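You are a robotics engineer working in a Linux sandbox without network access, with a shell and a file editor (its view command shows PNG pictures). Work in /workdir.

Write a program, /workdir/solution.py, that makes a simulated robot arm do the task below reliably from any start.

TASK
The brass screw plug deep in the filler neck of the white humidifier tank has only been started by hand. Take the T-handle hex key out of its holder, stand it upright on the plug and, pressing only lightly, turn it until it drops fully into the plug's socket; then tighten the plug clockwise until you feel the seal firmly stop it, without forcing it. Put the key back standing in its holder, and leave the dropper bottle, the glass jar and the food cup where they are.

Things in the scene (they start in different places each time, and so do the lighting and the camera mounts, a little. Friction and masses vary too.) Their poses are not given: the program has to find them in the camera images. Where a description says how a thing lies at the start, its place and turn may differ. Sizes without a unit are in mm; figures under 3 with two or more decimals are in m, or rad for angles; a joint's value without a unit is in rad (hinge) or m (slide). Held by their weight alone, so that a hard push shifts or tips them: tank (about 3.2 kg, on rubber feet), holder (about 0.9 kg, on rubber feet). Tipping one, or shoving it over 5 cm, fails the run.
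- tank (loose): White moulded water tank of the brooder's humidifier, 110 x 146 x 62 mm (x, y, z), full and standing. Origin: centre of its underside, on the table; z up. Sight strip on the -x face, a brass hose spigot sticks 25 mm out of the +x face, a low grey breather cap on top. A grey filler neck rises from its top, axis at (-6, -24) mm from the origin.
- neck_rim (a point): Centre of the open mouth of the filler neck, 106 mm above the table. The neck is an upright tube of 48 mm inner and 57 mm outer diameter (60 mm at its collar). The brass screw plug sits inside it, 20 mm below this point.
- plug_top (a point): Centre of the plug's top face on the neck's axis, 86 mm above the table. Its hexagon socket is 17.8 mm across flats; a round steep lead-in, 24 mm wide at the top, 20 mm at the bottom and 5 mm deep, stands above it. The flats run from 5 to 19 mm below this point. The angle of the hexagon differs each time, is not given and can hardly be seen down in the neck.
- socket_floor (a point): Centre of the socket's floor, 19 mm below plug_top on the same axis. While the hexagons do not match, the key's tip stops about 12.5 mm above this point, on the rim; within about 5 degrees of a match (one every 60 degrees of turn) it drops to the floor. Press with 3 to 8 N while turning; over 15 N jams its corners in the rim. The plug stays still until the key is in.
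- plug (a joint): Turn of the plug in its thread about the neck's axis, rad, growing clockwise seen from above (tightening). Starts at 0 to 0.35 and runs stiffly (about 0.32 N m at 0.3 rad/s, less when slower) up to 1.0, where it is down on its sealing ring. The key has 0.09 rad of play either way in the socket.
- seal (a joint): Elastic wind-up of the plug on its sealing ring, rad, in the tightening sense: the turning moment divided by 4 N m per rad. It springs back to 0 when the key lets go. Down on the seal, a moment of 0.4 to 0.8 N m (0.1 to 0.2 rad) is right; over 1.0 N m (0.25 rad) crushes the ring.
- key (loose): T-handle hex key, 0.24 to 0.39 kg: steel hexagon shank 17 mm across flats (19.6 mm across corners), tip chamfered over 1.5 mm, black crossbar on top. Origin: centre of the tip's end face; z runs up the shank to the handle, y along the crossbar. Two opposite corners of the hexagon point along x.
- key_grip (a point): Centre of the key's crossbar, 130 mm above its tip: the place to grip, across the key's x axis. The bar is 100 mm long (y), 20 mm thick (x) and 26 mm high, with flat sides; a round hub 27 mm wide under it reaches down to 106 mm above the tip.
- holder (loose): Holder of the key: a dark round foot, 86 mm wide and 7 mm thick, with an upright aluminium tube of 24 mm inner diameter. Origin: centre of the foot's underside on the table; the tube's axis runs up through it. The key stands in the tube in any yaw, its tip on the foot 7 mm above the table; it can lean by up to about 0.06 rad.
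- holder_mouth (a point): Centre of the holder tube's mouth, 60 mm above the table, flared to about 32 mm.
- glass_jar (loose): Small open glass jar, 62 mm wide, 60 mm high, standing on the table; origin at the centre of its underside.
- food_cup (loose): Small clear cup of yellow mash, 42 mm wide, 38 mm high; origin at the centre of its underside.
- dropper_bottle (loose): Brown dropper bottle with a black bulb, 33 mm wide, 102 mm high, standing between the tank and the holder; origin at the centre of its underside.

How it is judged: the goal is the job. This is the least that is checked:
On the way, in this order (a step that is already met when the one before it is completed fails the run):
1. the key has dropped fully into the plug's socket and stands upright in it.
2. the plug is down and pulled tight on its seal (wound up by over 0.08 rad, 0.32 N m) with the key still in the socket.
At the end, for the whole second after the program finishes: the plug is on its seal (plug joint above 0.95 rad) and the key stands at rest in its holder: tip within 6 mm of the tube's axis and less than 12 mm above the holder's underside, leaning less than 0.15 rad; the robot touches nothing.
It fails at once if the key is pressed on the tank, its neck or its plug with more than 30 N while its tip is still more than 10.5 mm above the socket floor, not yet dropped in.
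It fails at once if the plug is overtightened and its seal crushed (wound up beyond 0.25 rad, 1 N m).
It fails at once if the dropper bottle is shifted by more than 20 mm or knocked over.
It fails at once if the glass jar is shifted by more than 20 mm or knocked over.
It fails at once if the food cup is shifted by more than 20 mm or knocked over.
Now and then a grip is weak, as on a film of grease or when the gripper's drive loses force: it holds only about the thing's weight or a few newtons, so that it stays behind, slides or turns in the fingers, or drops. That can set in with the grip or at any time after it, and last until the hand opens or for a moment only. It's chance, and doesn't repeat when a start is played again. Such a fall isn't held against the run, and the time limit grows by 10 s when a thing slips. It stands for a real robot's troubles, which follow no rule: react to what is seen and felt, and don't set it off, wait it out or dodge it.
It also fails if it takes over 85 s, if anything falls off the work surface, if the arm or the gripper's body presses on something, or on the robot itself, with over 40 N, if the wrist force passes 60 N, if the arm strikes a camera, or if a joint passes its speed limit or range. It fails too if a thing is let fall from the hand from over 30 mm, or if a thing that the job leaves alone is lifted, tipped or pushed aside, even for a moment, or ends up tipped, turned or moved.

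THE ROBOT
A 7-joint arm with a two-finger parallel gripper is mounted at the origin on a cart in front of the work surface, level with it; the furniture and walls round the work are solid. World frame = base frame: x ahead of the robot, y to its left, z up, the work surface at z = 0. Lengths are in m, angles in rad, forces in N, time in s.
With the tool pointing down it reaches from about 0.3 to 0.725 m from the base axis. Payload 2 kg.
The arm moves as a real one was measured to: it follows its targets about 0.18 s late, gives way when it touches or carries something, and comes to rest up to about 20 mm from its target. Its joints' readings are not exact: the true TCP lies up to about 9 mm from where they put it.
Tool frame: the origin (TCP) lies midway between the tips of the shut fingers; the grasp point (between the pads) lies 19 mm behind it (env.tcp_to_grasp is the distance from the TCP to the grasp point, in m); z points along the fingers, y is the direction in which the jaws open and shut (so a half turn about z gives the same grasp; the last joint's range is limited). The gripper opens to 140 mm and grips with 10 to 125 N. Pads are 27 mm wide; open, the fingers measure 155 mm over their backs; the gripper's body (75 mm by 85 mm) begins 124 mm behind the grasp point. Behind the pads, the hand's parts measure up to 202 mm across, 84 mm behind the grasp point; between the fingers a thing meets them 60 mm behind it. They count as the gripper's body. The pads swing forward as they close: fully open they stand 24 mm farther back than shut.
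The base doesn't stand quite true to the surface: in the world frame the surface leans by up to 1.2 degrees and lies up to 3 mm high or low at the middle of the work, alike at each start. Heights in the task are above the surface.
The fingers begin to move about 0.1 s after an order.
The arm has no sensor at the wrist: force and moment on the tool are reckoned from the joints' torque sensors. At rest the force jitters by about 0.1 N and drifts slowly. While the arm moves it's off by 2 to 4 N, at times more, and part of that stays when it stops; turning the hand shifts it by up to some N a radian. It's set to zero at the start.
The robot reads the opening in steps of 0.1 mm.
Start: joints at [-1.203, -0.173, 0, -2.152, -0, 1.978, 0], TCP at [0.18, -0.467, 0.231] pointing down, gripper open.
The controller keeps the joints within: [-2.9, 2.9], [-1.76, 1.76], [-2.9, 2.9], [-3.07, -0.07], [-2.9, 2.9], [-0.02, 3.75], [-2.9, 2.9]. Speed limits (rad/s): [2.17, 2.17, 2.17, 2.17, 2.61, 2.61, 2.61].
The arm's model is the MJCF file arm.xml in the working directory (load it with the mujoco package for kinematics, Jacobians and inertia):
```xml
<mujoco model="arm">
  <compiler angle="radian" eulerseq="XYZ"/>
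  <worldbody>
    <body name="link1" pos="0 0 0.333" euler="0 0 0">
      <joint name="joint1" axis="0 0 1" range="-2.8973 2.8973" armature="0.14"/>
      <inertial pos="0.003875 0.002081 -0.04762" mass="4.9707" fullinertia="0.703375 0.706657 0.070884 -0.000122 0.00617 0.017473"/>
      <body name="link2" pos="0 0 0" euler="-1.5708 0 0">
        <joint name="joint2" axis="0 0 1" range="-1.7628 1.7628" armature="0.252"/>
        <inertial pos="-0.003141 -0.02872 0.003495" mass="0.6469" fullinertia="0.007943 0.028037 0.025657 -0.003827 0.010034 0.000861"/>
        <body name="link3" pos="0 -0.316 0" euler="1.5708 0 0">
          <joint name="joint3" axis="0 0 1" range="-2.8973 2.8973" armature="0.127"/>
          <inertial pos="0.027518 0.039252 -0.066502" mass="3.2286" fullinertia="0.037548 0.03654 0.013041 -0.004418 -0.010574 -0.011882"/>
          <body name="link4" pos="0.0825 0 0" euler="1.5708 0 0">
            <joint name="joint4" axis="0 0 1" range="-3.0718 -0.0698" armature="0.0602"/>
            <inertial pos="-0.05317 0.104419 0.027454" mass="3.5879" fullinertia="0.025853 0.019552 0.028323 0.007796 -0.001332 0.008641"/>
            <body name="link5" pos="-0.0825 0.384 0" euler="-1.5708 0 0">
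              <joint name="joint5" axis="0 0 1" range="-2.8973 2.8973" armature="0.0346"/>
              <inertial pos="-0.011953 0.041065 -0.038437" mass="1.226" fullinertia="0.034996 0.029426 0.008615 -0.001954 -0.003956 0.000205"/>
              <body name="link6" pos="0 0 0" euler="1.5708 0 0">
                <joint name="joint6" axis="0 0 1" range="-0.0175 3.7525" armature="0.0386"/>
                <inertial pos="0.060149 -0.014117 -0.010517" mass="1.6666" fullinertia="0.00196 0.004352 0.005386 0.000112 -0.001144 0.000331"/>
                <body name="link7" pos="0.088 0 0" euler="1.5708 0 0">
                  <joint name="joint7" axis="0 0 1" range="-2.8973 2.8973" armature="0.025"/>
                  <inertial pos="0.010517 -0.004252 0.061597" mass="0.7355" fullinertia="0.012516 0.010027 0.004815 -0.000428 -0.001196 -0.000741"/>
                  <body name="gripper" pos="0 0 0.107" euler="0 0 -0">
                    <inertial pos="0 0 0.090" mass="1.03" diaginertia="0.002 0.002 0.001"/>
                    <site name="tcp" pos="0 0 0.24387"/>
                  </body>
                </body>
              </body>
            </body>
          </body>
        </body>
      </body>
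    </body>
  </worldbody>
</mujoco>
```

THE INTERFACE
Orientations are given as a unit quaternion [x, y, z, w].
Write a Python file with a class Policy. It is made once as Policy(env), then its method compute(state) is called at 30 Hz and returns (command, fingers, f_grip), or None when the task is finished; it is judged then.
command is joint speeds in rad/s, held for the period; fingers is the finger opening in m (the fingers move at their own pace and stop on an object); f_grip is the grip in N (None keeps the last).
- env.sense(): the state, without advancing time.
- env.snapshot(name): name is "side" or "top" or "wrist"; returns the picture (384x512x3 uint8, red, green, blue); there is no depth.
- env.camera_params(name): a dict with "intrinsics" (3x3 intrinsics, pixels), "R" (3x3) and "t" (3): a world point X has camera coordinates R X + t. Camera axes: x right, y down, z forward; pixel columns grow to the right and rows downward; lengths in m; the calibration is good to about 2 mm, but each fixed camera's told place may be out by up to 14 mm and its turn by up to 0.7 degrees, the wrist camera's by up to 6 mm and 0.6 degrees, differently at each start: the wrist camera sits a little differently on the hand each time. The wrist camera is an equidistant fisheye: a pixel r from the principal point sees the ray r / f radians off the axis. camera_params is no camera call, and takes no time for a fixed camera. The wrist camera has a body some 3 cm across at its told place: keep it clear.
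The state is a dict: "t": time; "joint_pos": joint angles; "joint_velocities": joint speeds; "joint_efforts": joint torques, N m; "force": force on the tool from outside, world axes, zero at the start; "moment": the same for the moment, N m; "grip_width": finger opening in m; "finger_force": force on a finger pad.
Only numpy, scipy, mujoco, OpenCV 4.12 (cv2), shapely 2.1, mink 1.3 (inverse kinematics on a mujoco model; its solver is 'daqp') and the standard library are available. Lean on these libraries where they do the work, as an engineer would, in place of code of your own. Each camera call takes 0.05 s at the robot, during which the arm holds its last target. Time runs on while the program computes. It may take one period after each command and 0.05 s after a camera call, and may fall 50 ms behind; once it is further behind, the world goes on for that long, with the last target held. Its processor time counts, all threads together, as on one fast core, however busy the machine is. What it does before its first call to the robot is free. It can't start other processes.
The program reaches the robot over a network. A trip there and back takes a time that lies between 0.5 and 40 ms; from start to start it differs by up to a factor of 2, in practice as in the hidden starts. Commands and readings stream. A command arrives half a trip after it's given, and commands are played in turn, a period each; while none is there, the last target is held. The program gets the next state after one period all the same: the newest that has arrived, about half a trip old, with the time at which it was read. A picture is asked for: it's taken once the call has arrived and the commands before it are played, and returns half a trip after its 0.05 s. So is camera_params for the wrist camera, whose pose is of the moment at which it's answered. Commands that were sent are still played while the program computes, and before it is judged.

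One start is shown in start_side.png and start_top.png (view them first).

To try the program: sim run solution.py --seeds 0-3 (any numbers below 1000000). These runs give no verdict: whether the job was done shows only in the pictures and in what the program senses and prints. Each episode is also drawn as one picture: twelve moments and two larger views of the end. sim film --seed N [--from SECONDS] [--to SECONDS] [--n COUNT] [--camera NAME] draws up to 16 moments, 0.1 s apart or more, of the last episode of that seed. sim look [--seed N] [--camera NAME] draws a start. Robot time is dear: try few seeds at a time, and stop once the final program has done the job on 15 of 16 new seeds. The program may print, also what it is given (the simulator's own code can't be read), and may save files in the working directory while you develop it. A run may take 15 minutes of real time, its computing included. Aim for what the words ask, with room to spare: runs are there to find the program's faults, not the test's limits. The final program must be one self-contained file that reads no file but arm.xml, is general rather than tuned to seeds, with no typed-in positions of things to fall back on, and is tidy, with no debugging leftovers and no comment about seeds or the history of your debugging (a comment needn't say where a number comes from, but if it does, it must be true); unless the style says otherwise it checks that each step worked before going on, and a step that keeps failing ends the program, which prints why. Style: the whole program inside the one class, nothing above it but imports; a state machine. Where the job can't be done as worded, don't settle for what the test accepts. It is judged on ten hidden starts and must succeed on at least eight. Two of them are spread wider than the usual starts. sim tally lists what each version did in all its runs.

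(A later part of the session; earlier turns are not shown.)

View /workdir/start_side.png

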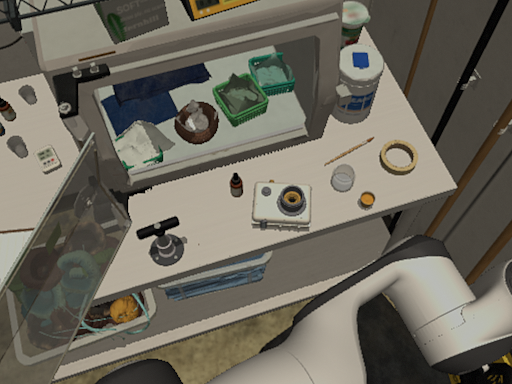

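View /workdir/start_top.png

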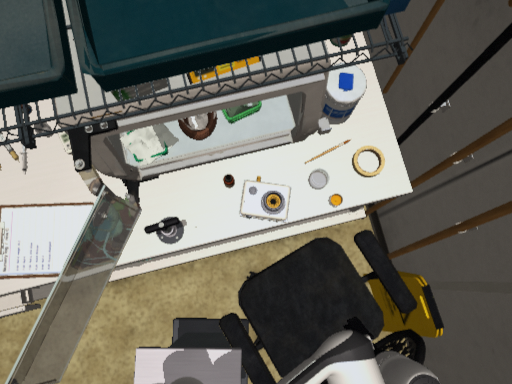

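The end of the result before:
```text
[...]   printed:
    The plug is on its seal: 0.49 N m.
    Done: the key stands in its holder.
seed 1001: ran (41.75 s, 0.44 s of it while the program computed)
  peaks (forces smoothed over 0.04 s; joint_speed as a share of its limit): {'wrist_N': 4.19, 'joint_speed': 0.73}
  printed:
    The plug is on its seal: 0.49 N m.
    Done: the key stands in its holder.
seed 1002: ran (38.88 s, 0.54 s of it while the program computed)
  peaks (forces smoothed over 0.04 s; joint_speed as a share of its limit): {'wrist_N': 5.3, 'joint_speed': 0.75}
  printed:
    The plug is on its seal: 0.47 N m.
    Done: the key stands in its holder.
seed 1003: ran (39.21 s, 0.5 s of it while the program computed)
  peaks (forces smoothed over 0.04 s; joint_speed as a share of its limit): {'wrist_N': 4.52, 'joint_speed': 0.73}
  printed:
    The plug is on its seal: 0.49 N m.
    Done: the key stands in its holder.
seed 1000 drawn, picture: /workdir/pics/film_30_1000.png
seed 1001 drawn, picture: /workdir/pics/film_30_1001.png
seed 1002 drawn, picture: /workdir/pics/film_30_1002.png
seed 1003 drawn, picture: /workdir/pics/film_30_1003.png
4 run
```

```bash
cd /workdir && cat > ends.py <<'E'
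import sys,glob,cv2,numpy as np,os
rows=[]
for s in sys.argv[1:]:
    f=max(glob.glob(f'pics/film_*_{s}.png'),key=os.path.getmtime);im=cv2.imread(f)
    a=cv2.resize(im[:225,:300],(400,300));b=cv2.resize(im[450:675,900:],(400,300));c=cv2.resize(im[675:],(800,300))
    r=np.hstack([a,b,c]);cv2.putText(r,s,(150,25),0,.8,(0,0,255),2);rows.append(r)
cv2.imwrite('ends.png',np.vstack(rows))
E
python ends.py 1000 1001 1002 1003
```

View /workdir/ends.png

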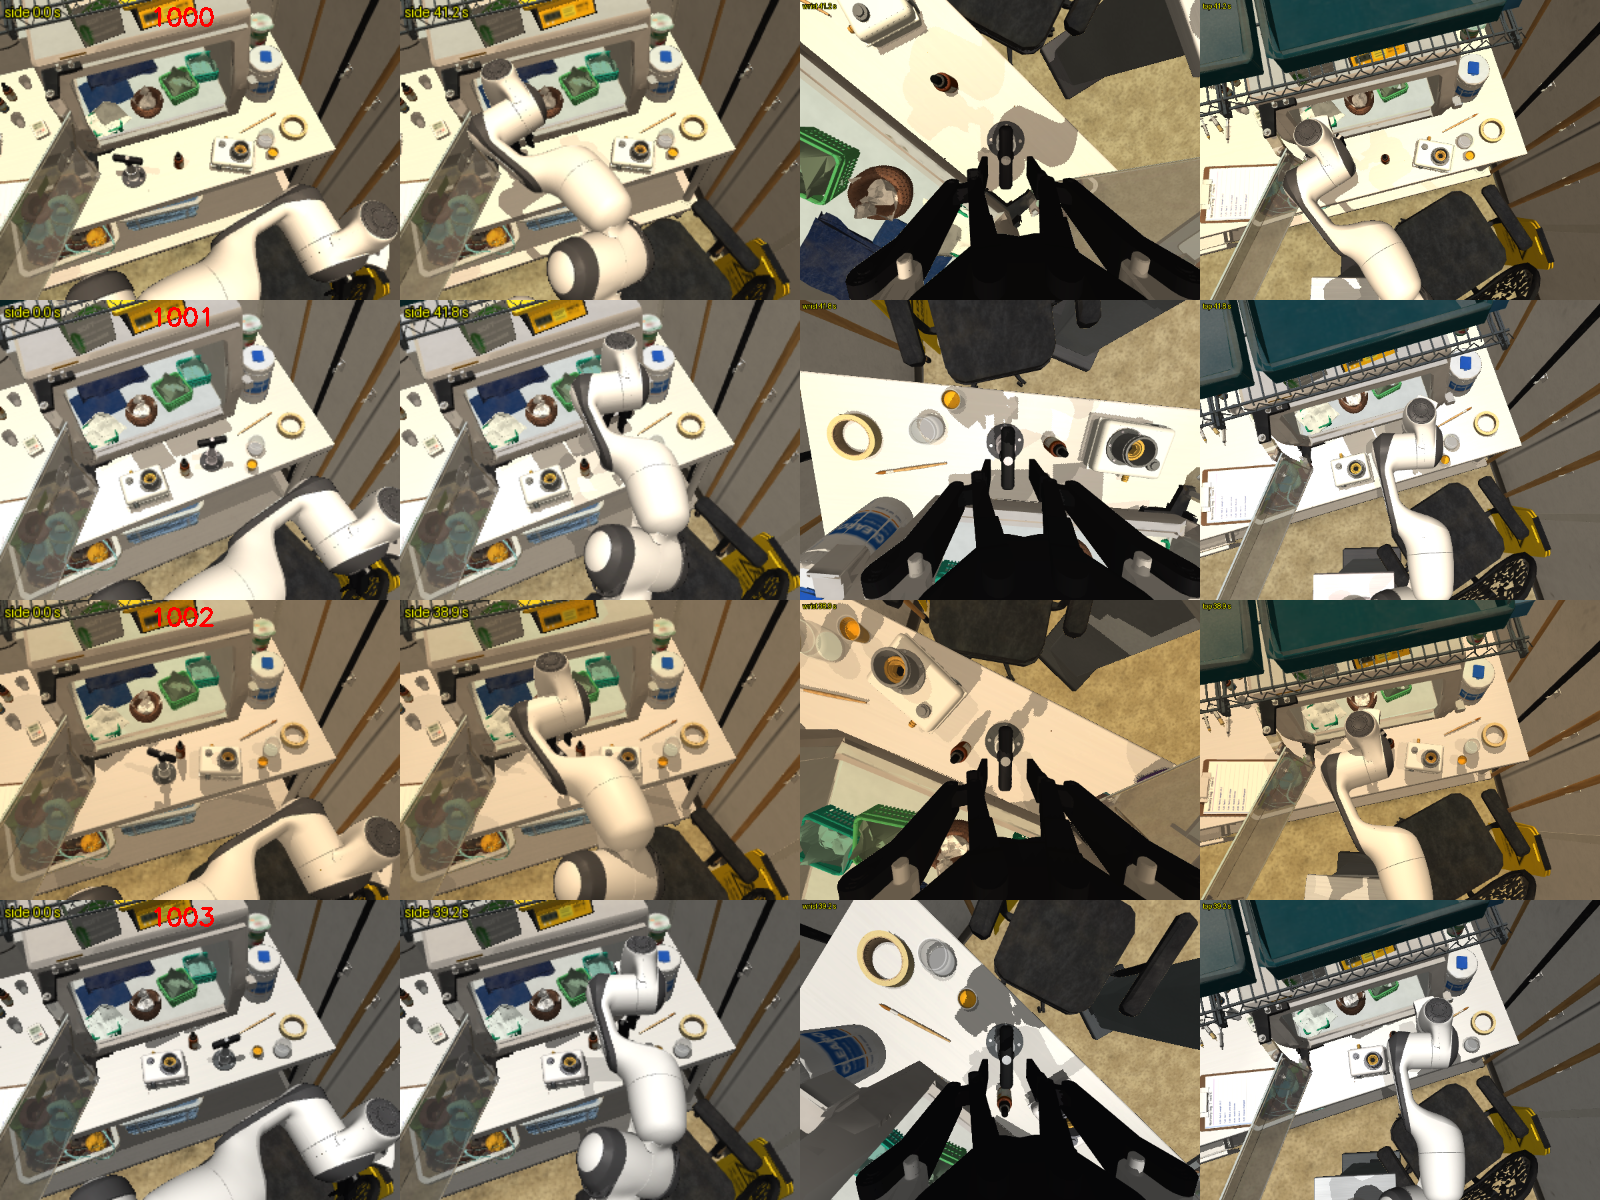

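```bash
cd /workdir && sim run solution.py --seeds 1004-1007 | grep -v drawn; python ends.py 1004 1005 1006 1007
```

View /workdir/ends.png

```text
seed 1004: ran (42.48 s, 0.47 s of it while the program computed)
  peaks (forces smoothed over 0.04 s; joint_speed as a share of its limit): {'wrist_N': 5.48, 'joint_speed': 0.73}
  printed:
    The plug is on its seal: 0.49 N m.
    Done: the key stands in its holder.
seed 1005: ran (40.97 s, 0.55 s of it while the program computed)
  peaks (forces smoothed over 0.04 s; joint_speed as a share of its limit): {'wrist_N': 5.67, 'joint_speed': 0.73}
  printed:
    The plug is on its seal: 0.49 N m.
    Done: the key stands in its holder.
seed 1006: ran (41.68 s, 0.46 s of it while the program computed)
  peaks (forces smoothed over 0.04 s; joint_speed as a share of its limit): {'wrist_N': 4.94, 'joint_speed': 0.73}
  printed:
    The plug is on its seal: 0.49 N m.
    Done: the key stands in its holder.
seed 1007: ran (39.13 s, 0.47 s of it while the program computed)
  peaks (forces smoothed over 0.04 s; joint_speed as a share of its limit): {'wrist_N': 5.24, 'joint_speed': 0.73}
  printed:
    The plug is on its seal: 0.49 N m.
    Done: the key stands in its holder.
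4 run
```

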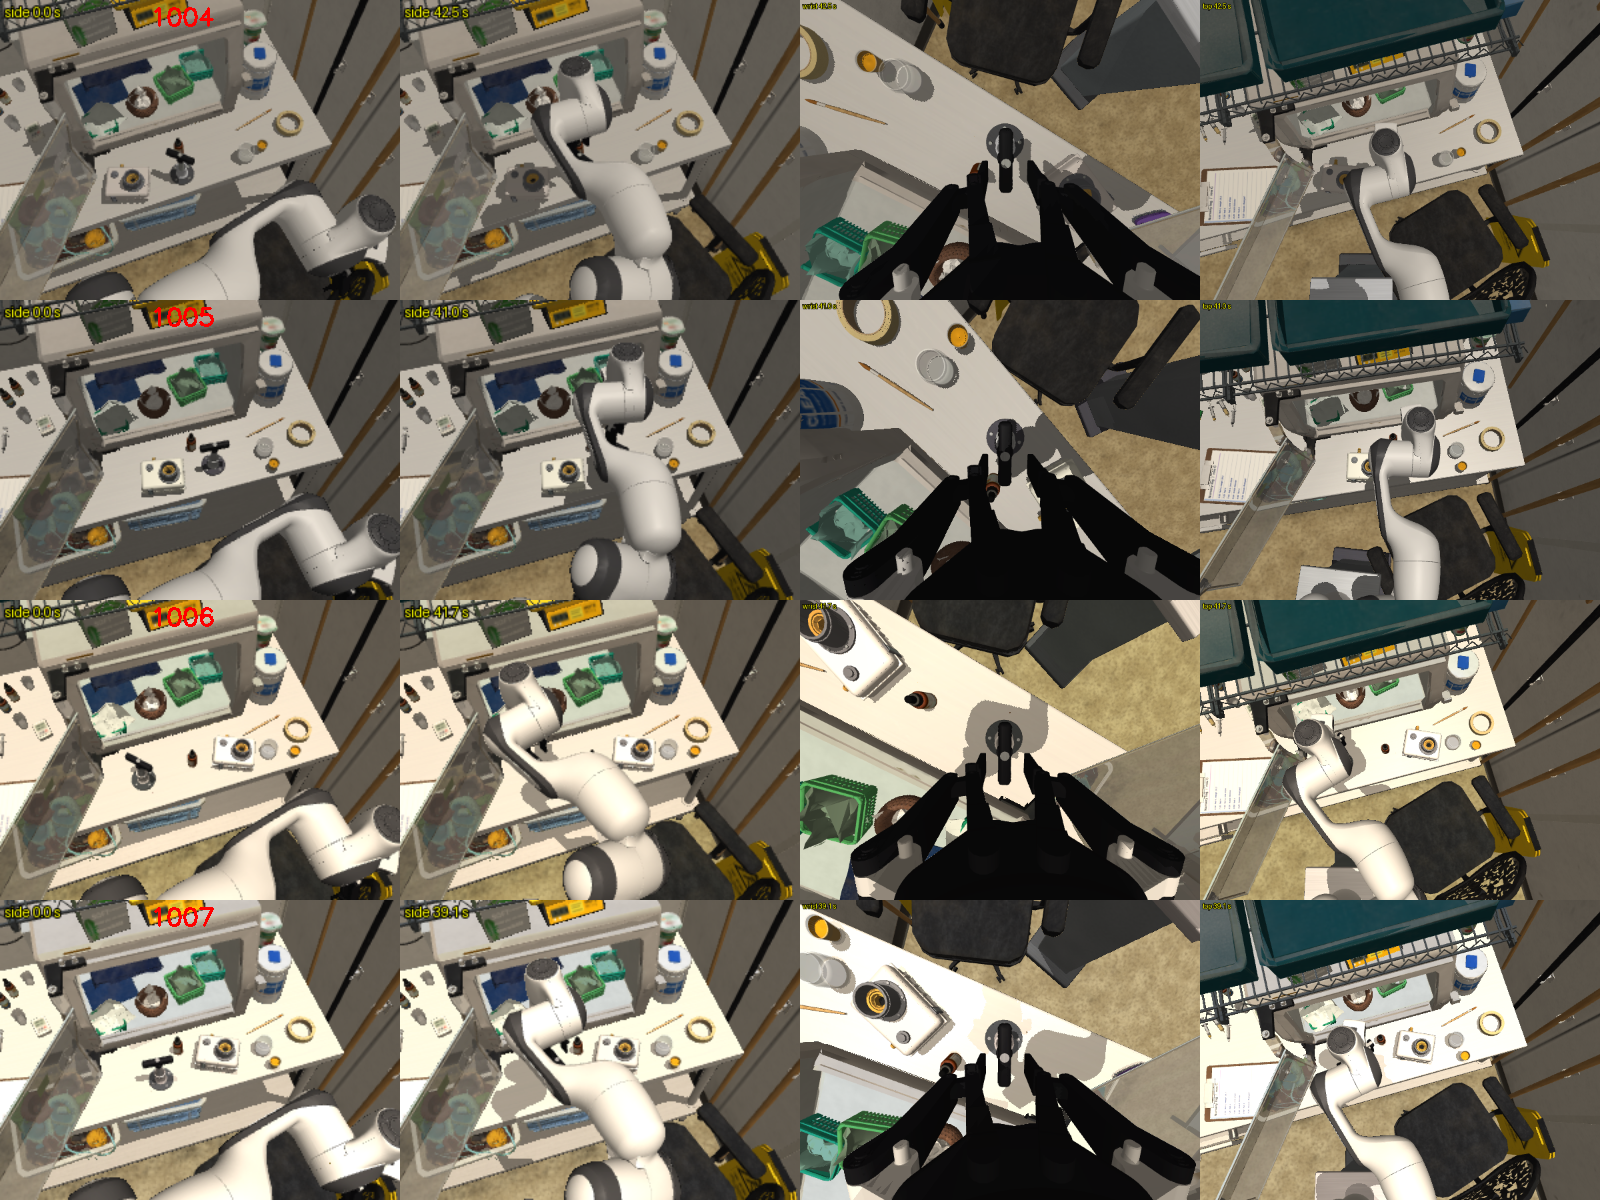

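```bash
cd /workdir && sim run solution.py --seeds 1008-1011 | grep -v drawn; python ends.py 1008 1009 1010 1011
```

View /workdir/ends.png

```text
seed 1008: ran (39.16 s, 0.41 s of it while the program computed)
  peaks (forces smoothed over 0.04 s; joint_speed as a share of its limit): {'wrist_N': 4.94, 'joint_speed': 0.74}
  printed:
    The plug is on its seal: 0.50 N m.
    Done: the key stands in its holder.
seed 1009: ran (41.67 s, 0.49 s of it while the program computed)
  peaks (forces smoothed over 0.04 s; joint_speed as a share of its limit): {'wrist_N': 4.43, 'joint_speed': 0.73}
  printed:
    The plug is on its seal: 0.50 N m.
    Done: the key stands in its holder.
seed 1010: ran (37.79 s, 0.42 s of it while the program computed)
  peaks (forces smoothed over 0.04 s; joint_speed as a share of its limit): {'wrist_N': 4.84, 'joint_speed': 0.73}
  printed:
    The plug is on its seal: 0.50 N m.
    Done: the key stands in its holder.
seed 1011: ran (39.53 s, 0.61 s of it while the program computed)
  peaks (forces smoothed over 0.04 s; joint_speed as a share of its limit): {'wrist_N': 4.84, 'joint_speed': 0.73}
  printed:
    The plug is on its seal: 0.46 N m.
    Done: the key stands in its holder.
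4 run
```

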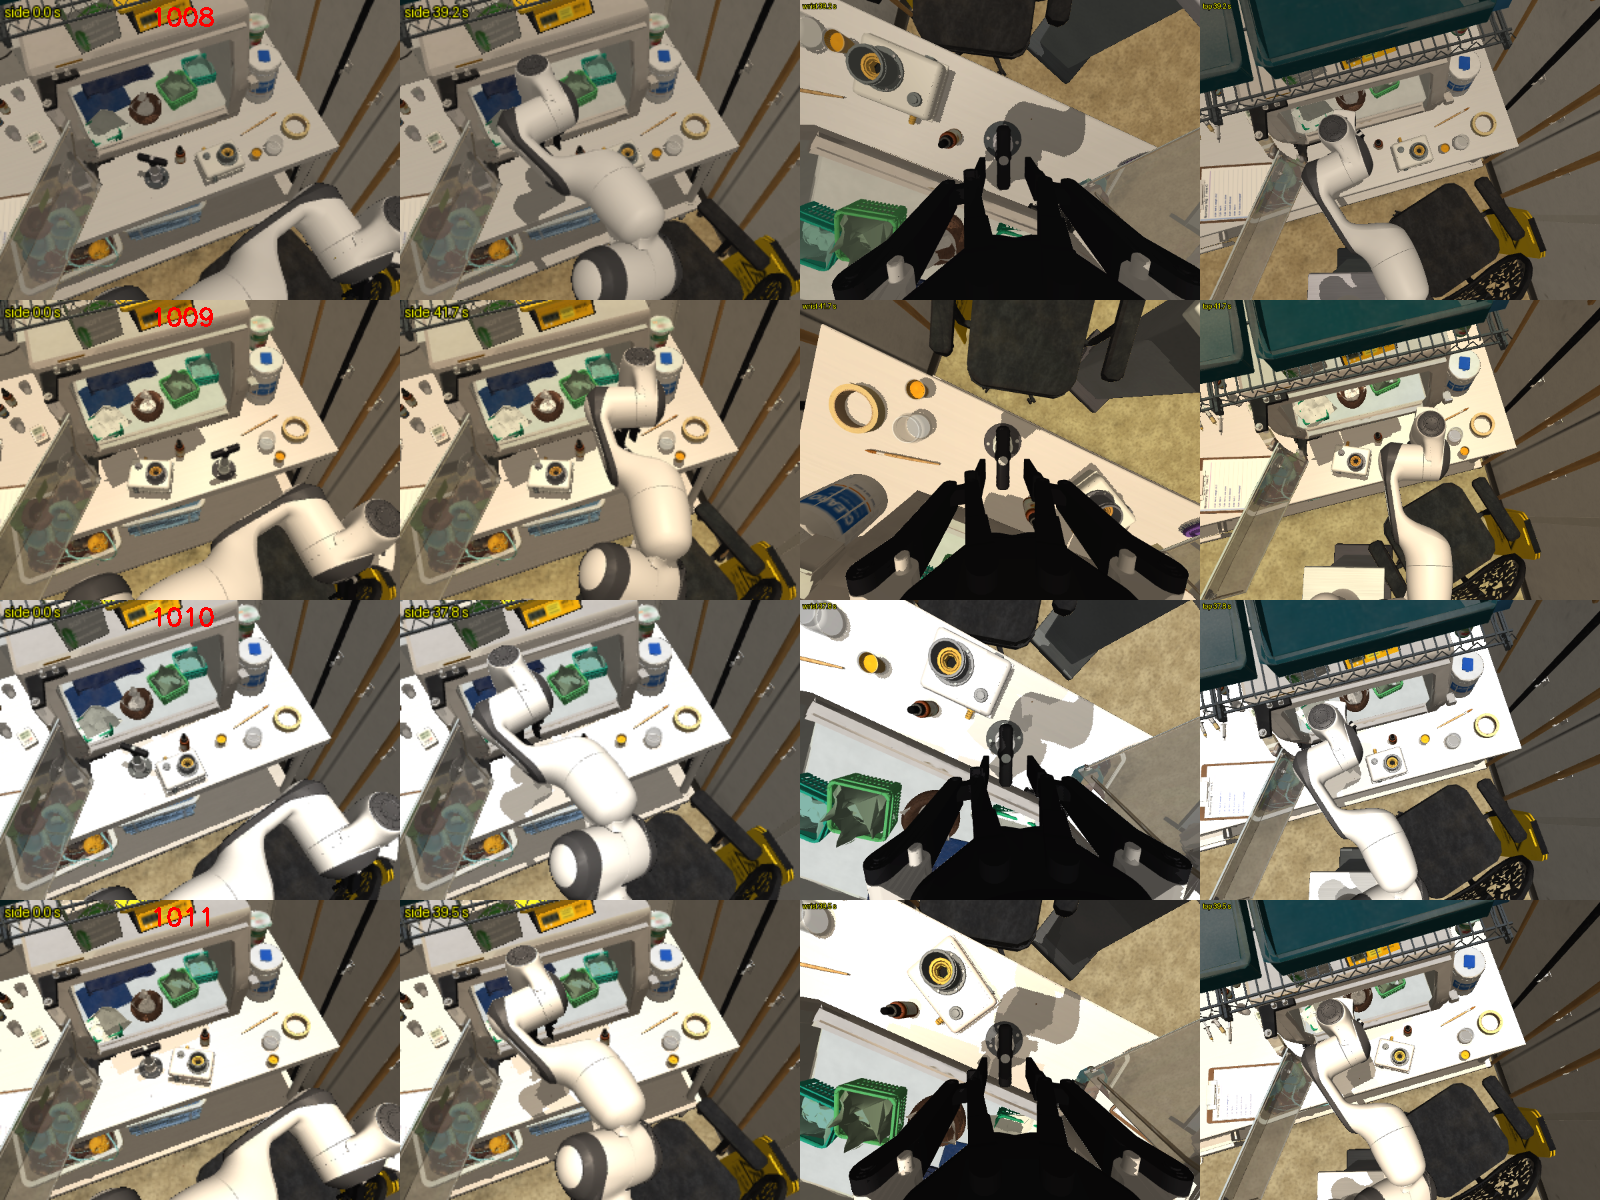

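```bash
cd /workdir && sim run solution.py --seeds 1012-1015 | grep -v drawn; python ends.py 1012 1013 1014 1015; sim tally | tail -4
```

View /workdir/ends.png

```text
seed 1012: ran (42.44 s, 0.53 s of it while the program computed)
  peaks (forces smoothed over 0.04 s; joint_speed as a share of its limit): {'wrist_N': 5.42, 'joint_speed': 0.73}
  printed:
    The plug is on its seal: 0.49 N m.
    Done: the key stands in its holder.
seed 1013: ran (41.03 s, 0.45 s of it while the program computed)
  peaks (forces smoothed over 0.04 s; joint_speed as a share of its limit): {'wrist_N': 4.83, 'joint_speed': 0.73}
  printed:
    The plug is on its seal: 0.50 N m.
    Done: the key stands in its holder.
seed 1014: ran (45.99 s, 0.57 s of it while the program computed)
  peaks (forces smoothed over 0.04 s; joint_speed as a share of its limit): {'wrist_N': 6.26, 'joint_speed': 0.73}
  printed:
    The key slips as it is lifted; letting it down again.
    The plug is on its seal: 0.49 N m.
    Done: the key stands in its holder.
seed 1015: ran (44.38 s, 0.86 s of it while the program computed)
  peaks (forces smoothed over 0.04 s; joint_speed as a share of its limit): {'wrist_N': 5.71, 'joint_speed': 0.73}
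  printed:
    The plug is on its seal: 0.50 N m.
    Done: the key stands in its holder.
4 run
version 11, dev2.py: 1 runs, on seeds 18; peak wrist force 7 N, highest fall 0 mm, largest shift of a thing to be left alone 0 mm
version 12, dev1.py: 1 runs, on seeds 28; peak wrist force 7 N, highest fall 0 mm, largest shift of a thing to be left alone 0 mm
version 13, dev.py: 2 runs, on seeds 80,124; peak wrist force 6 N, highest fall 2 mm, largest shift of a thing to be left alone 0 mm
version 14, solution.py as it stands: 16 runs, on seeds 1000-1015; peak wrist force 6 N, highest fall 0 mm, largest shift of a thing to be left alone 0 mm
```

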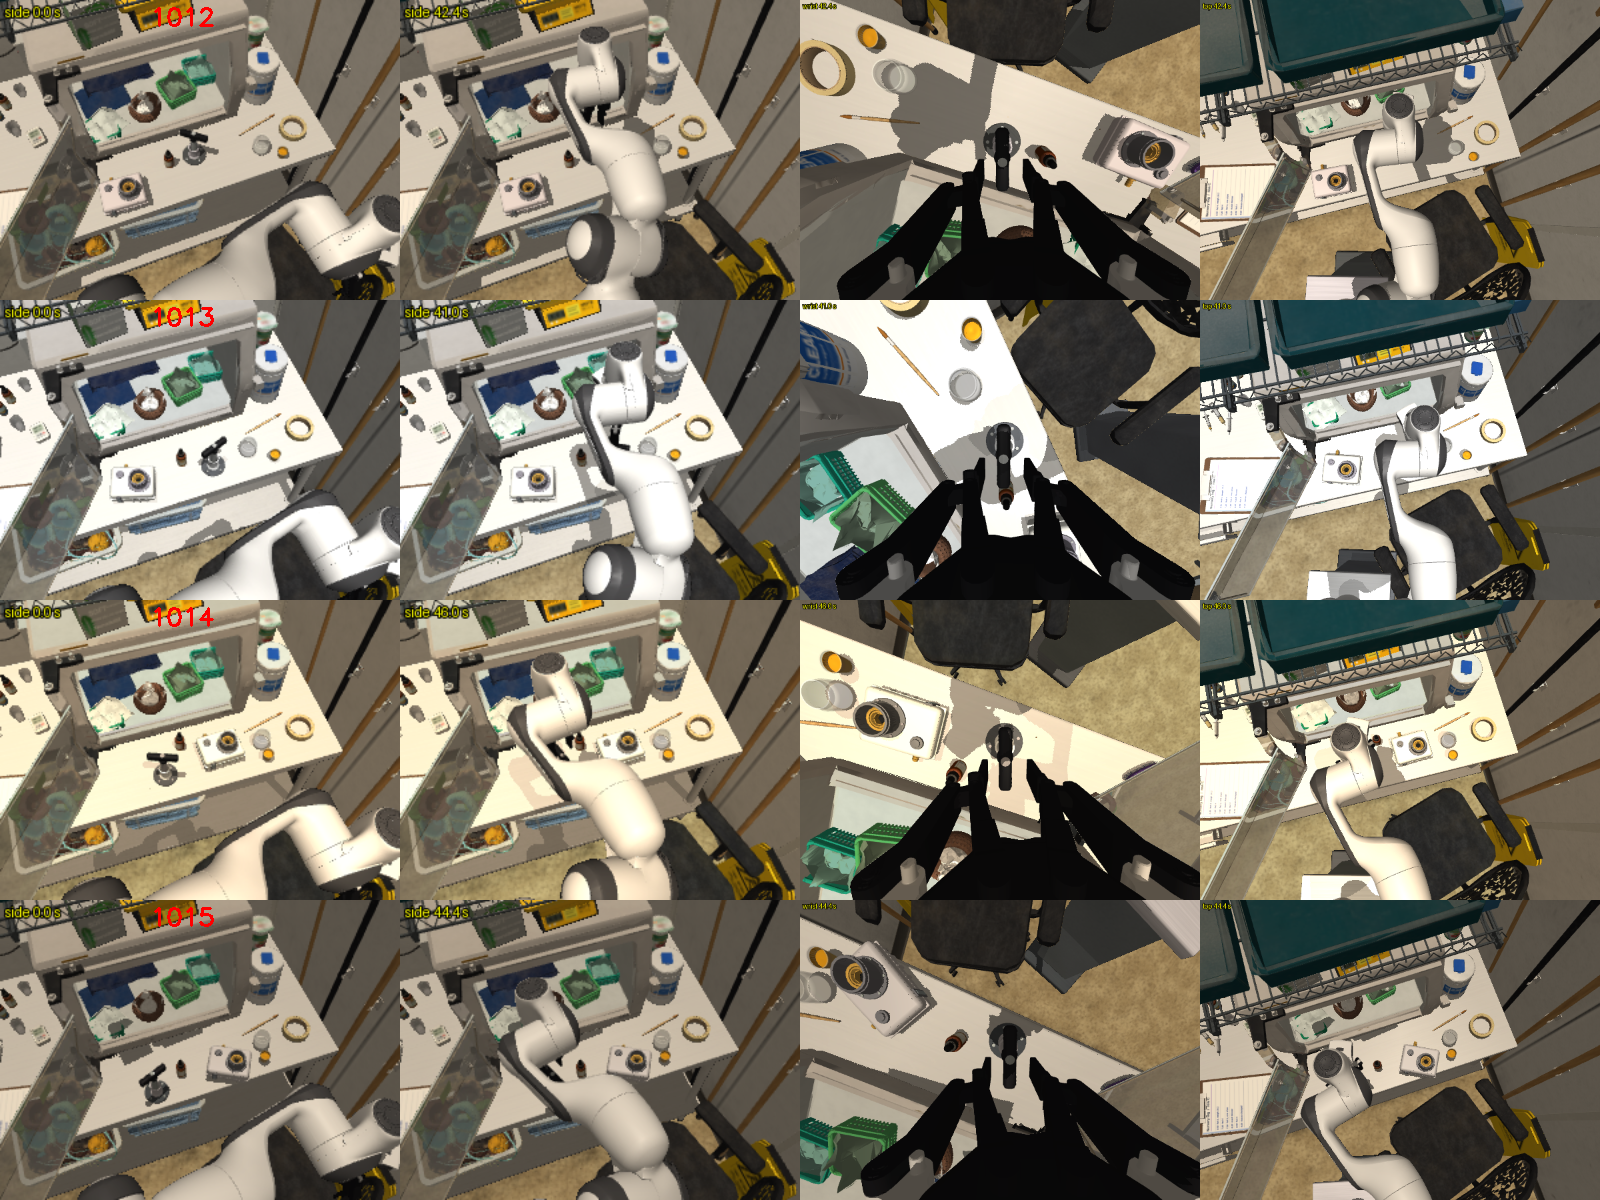

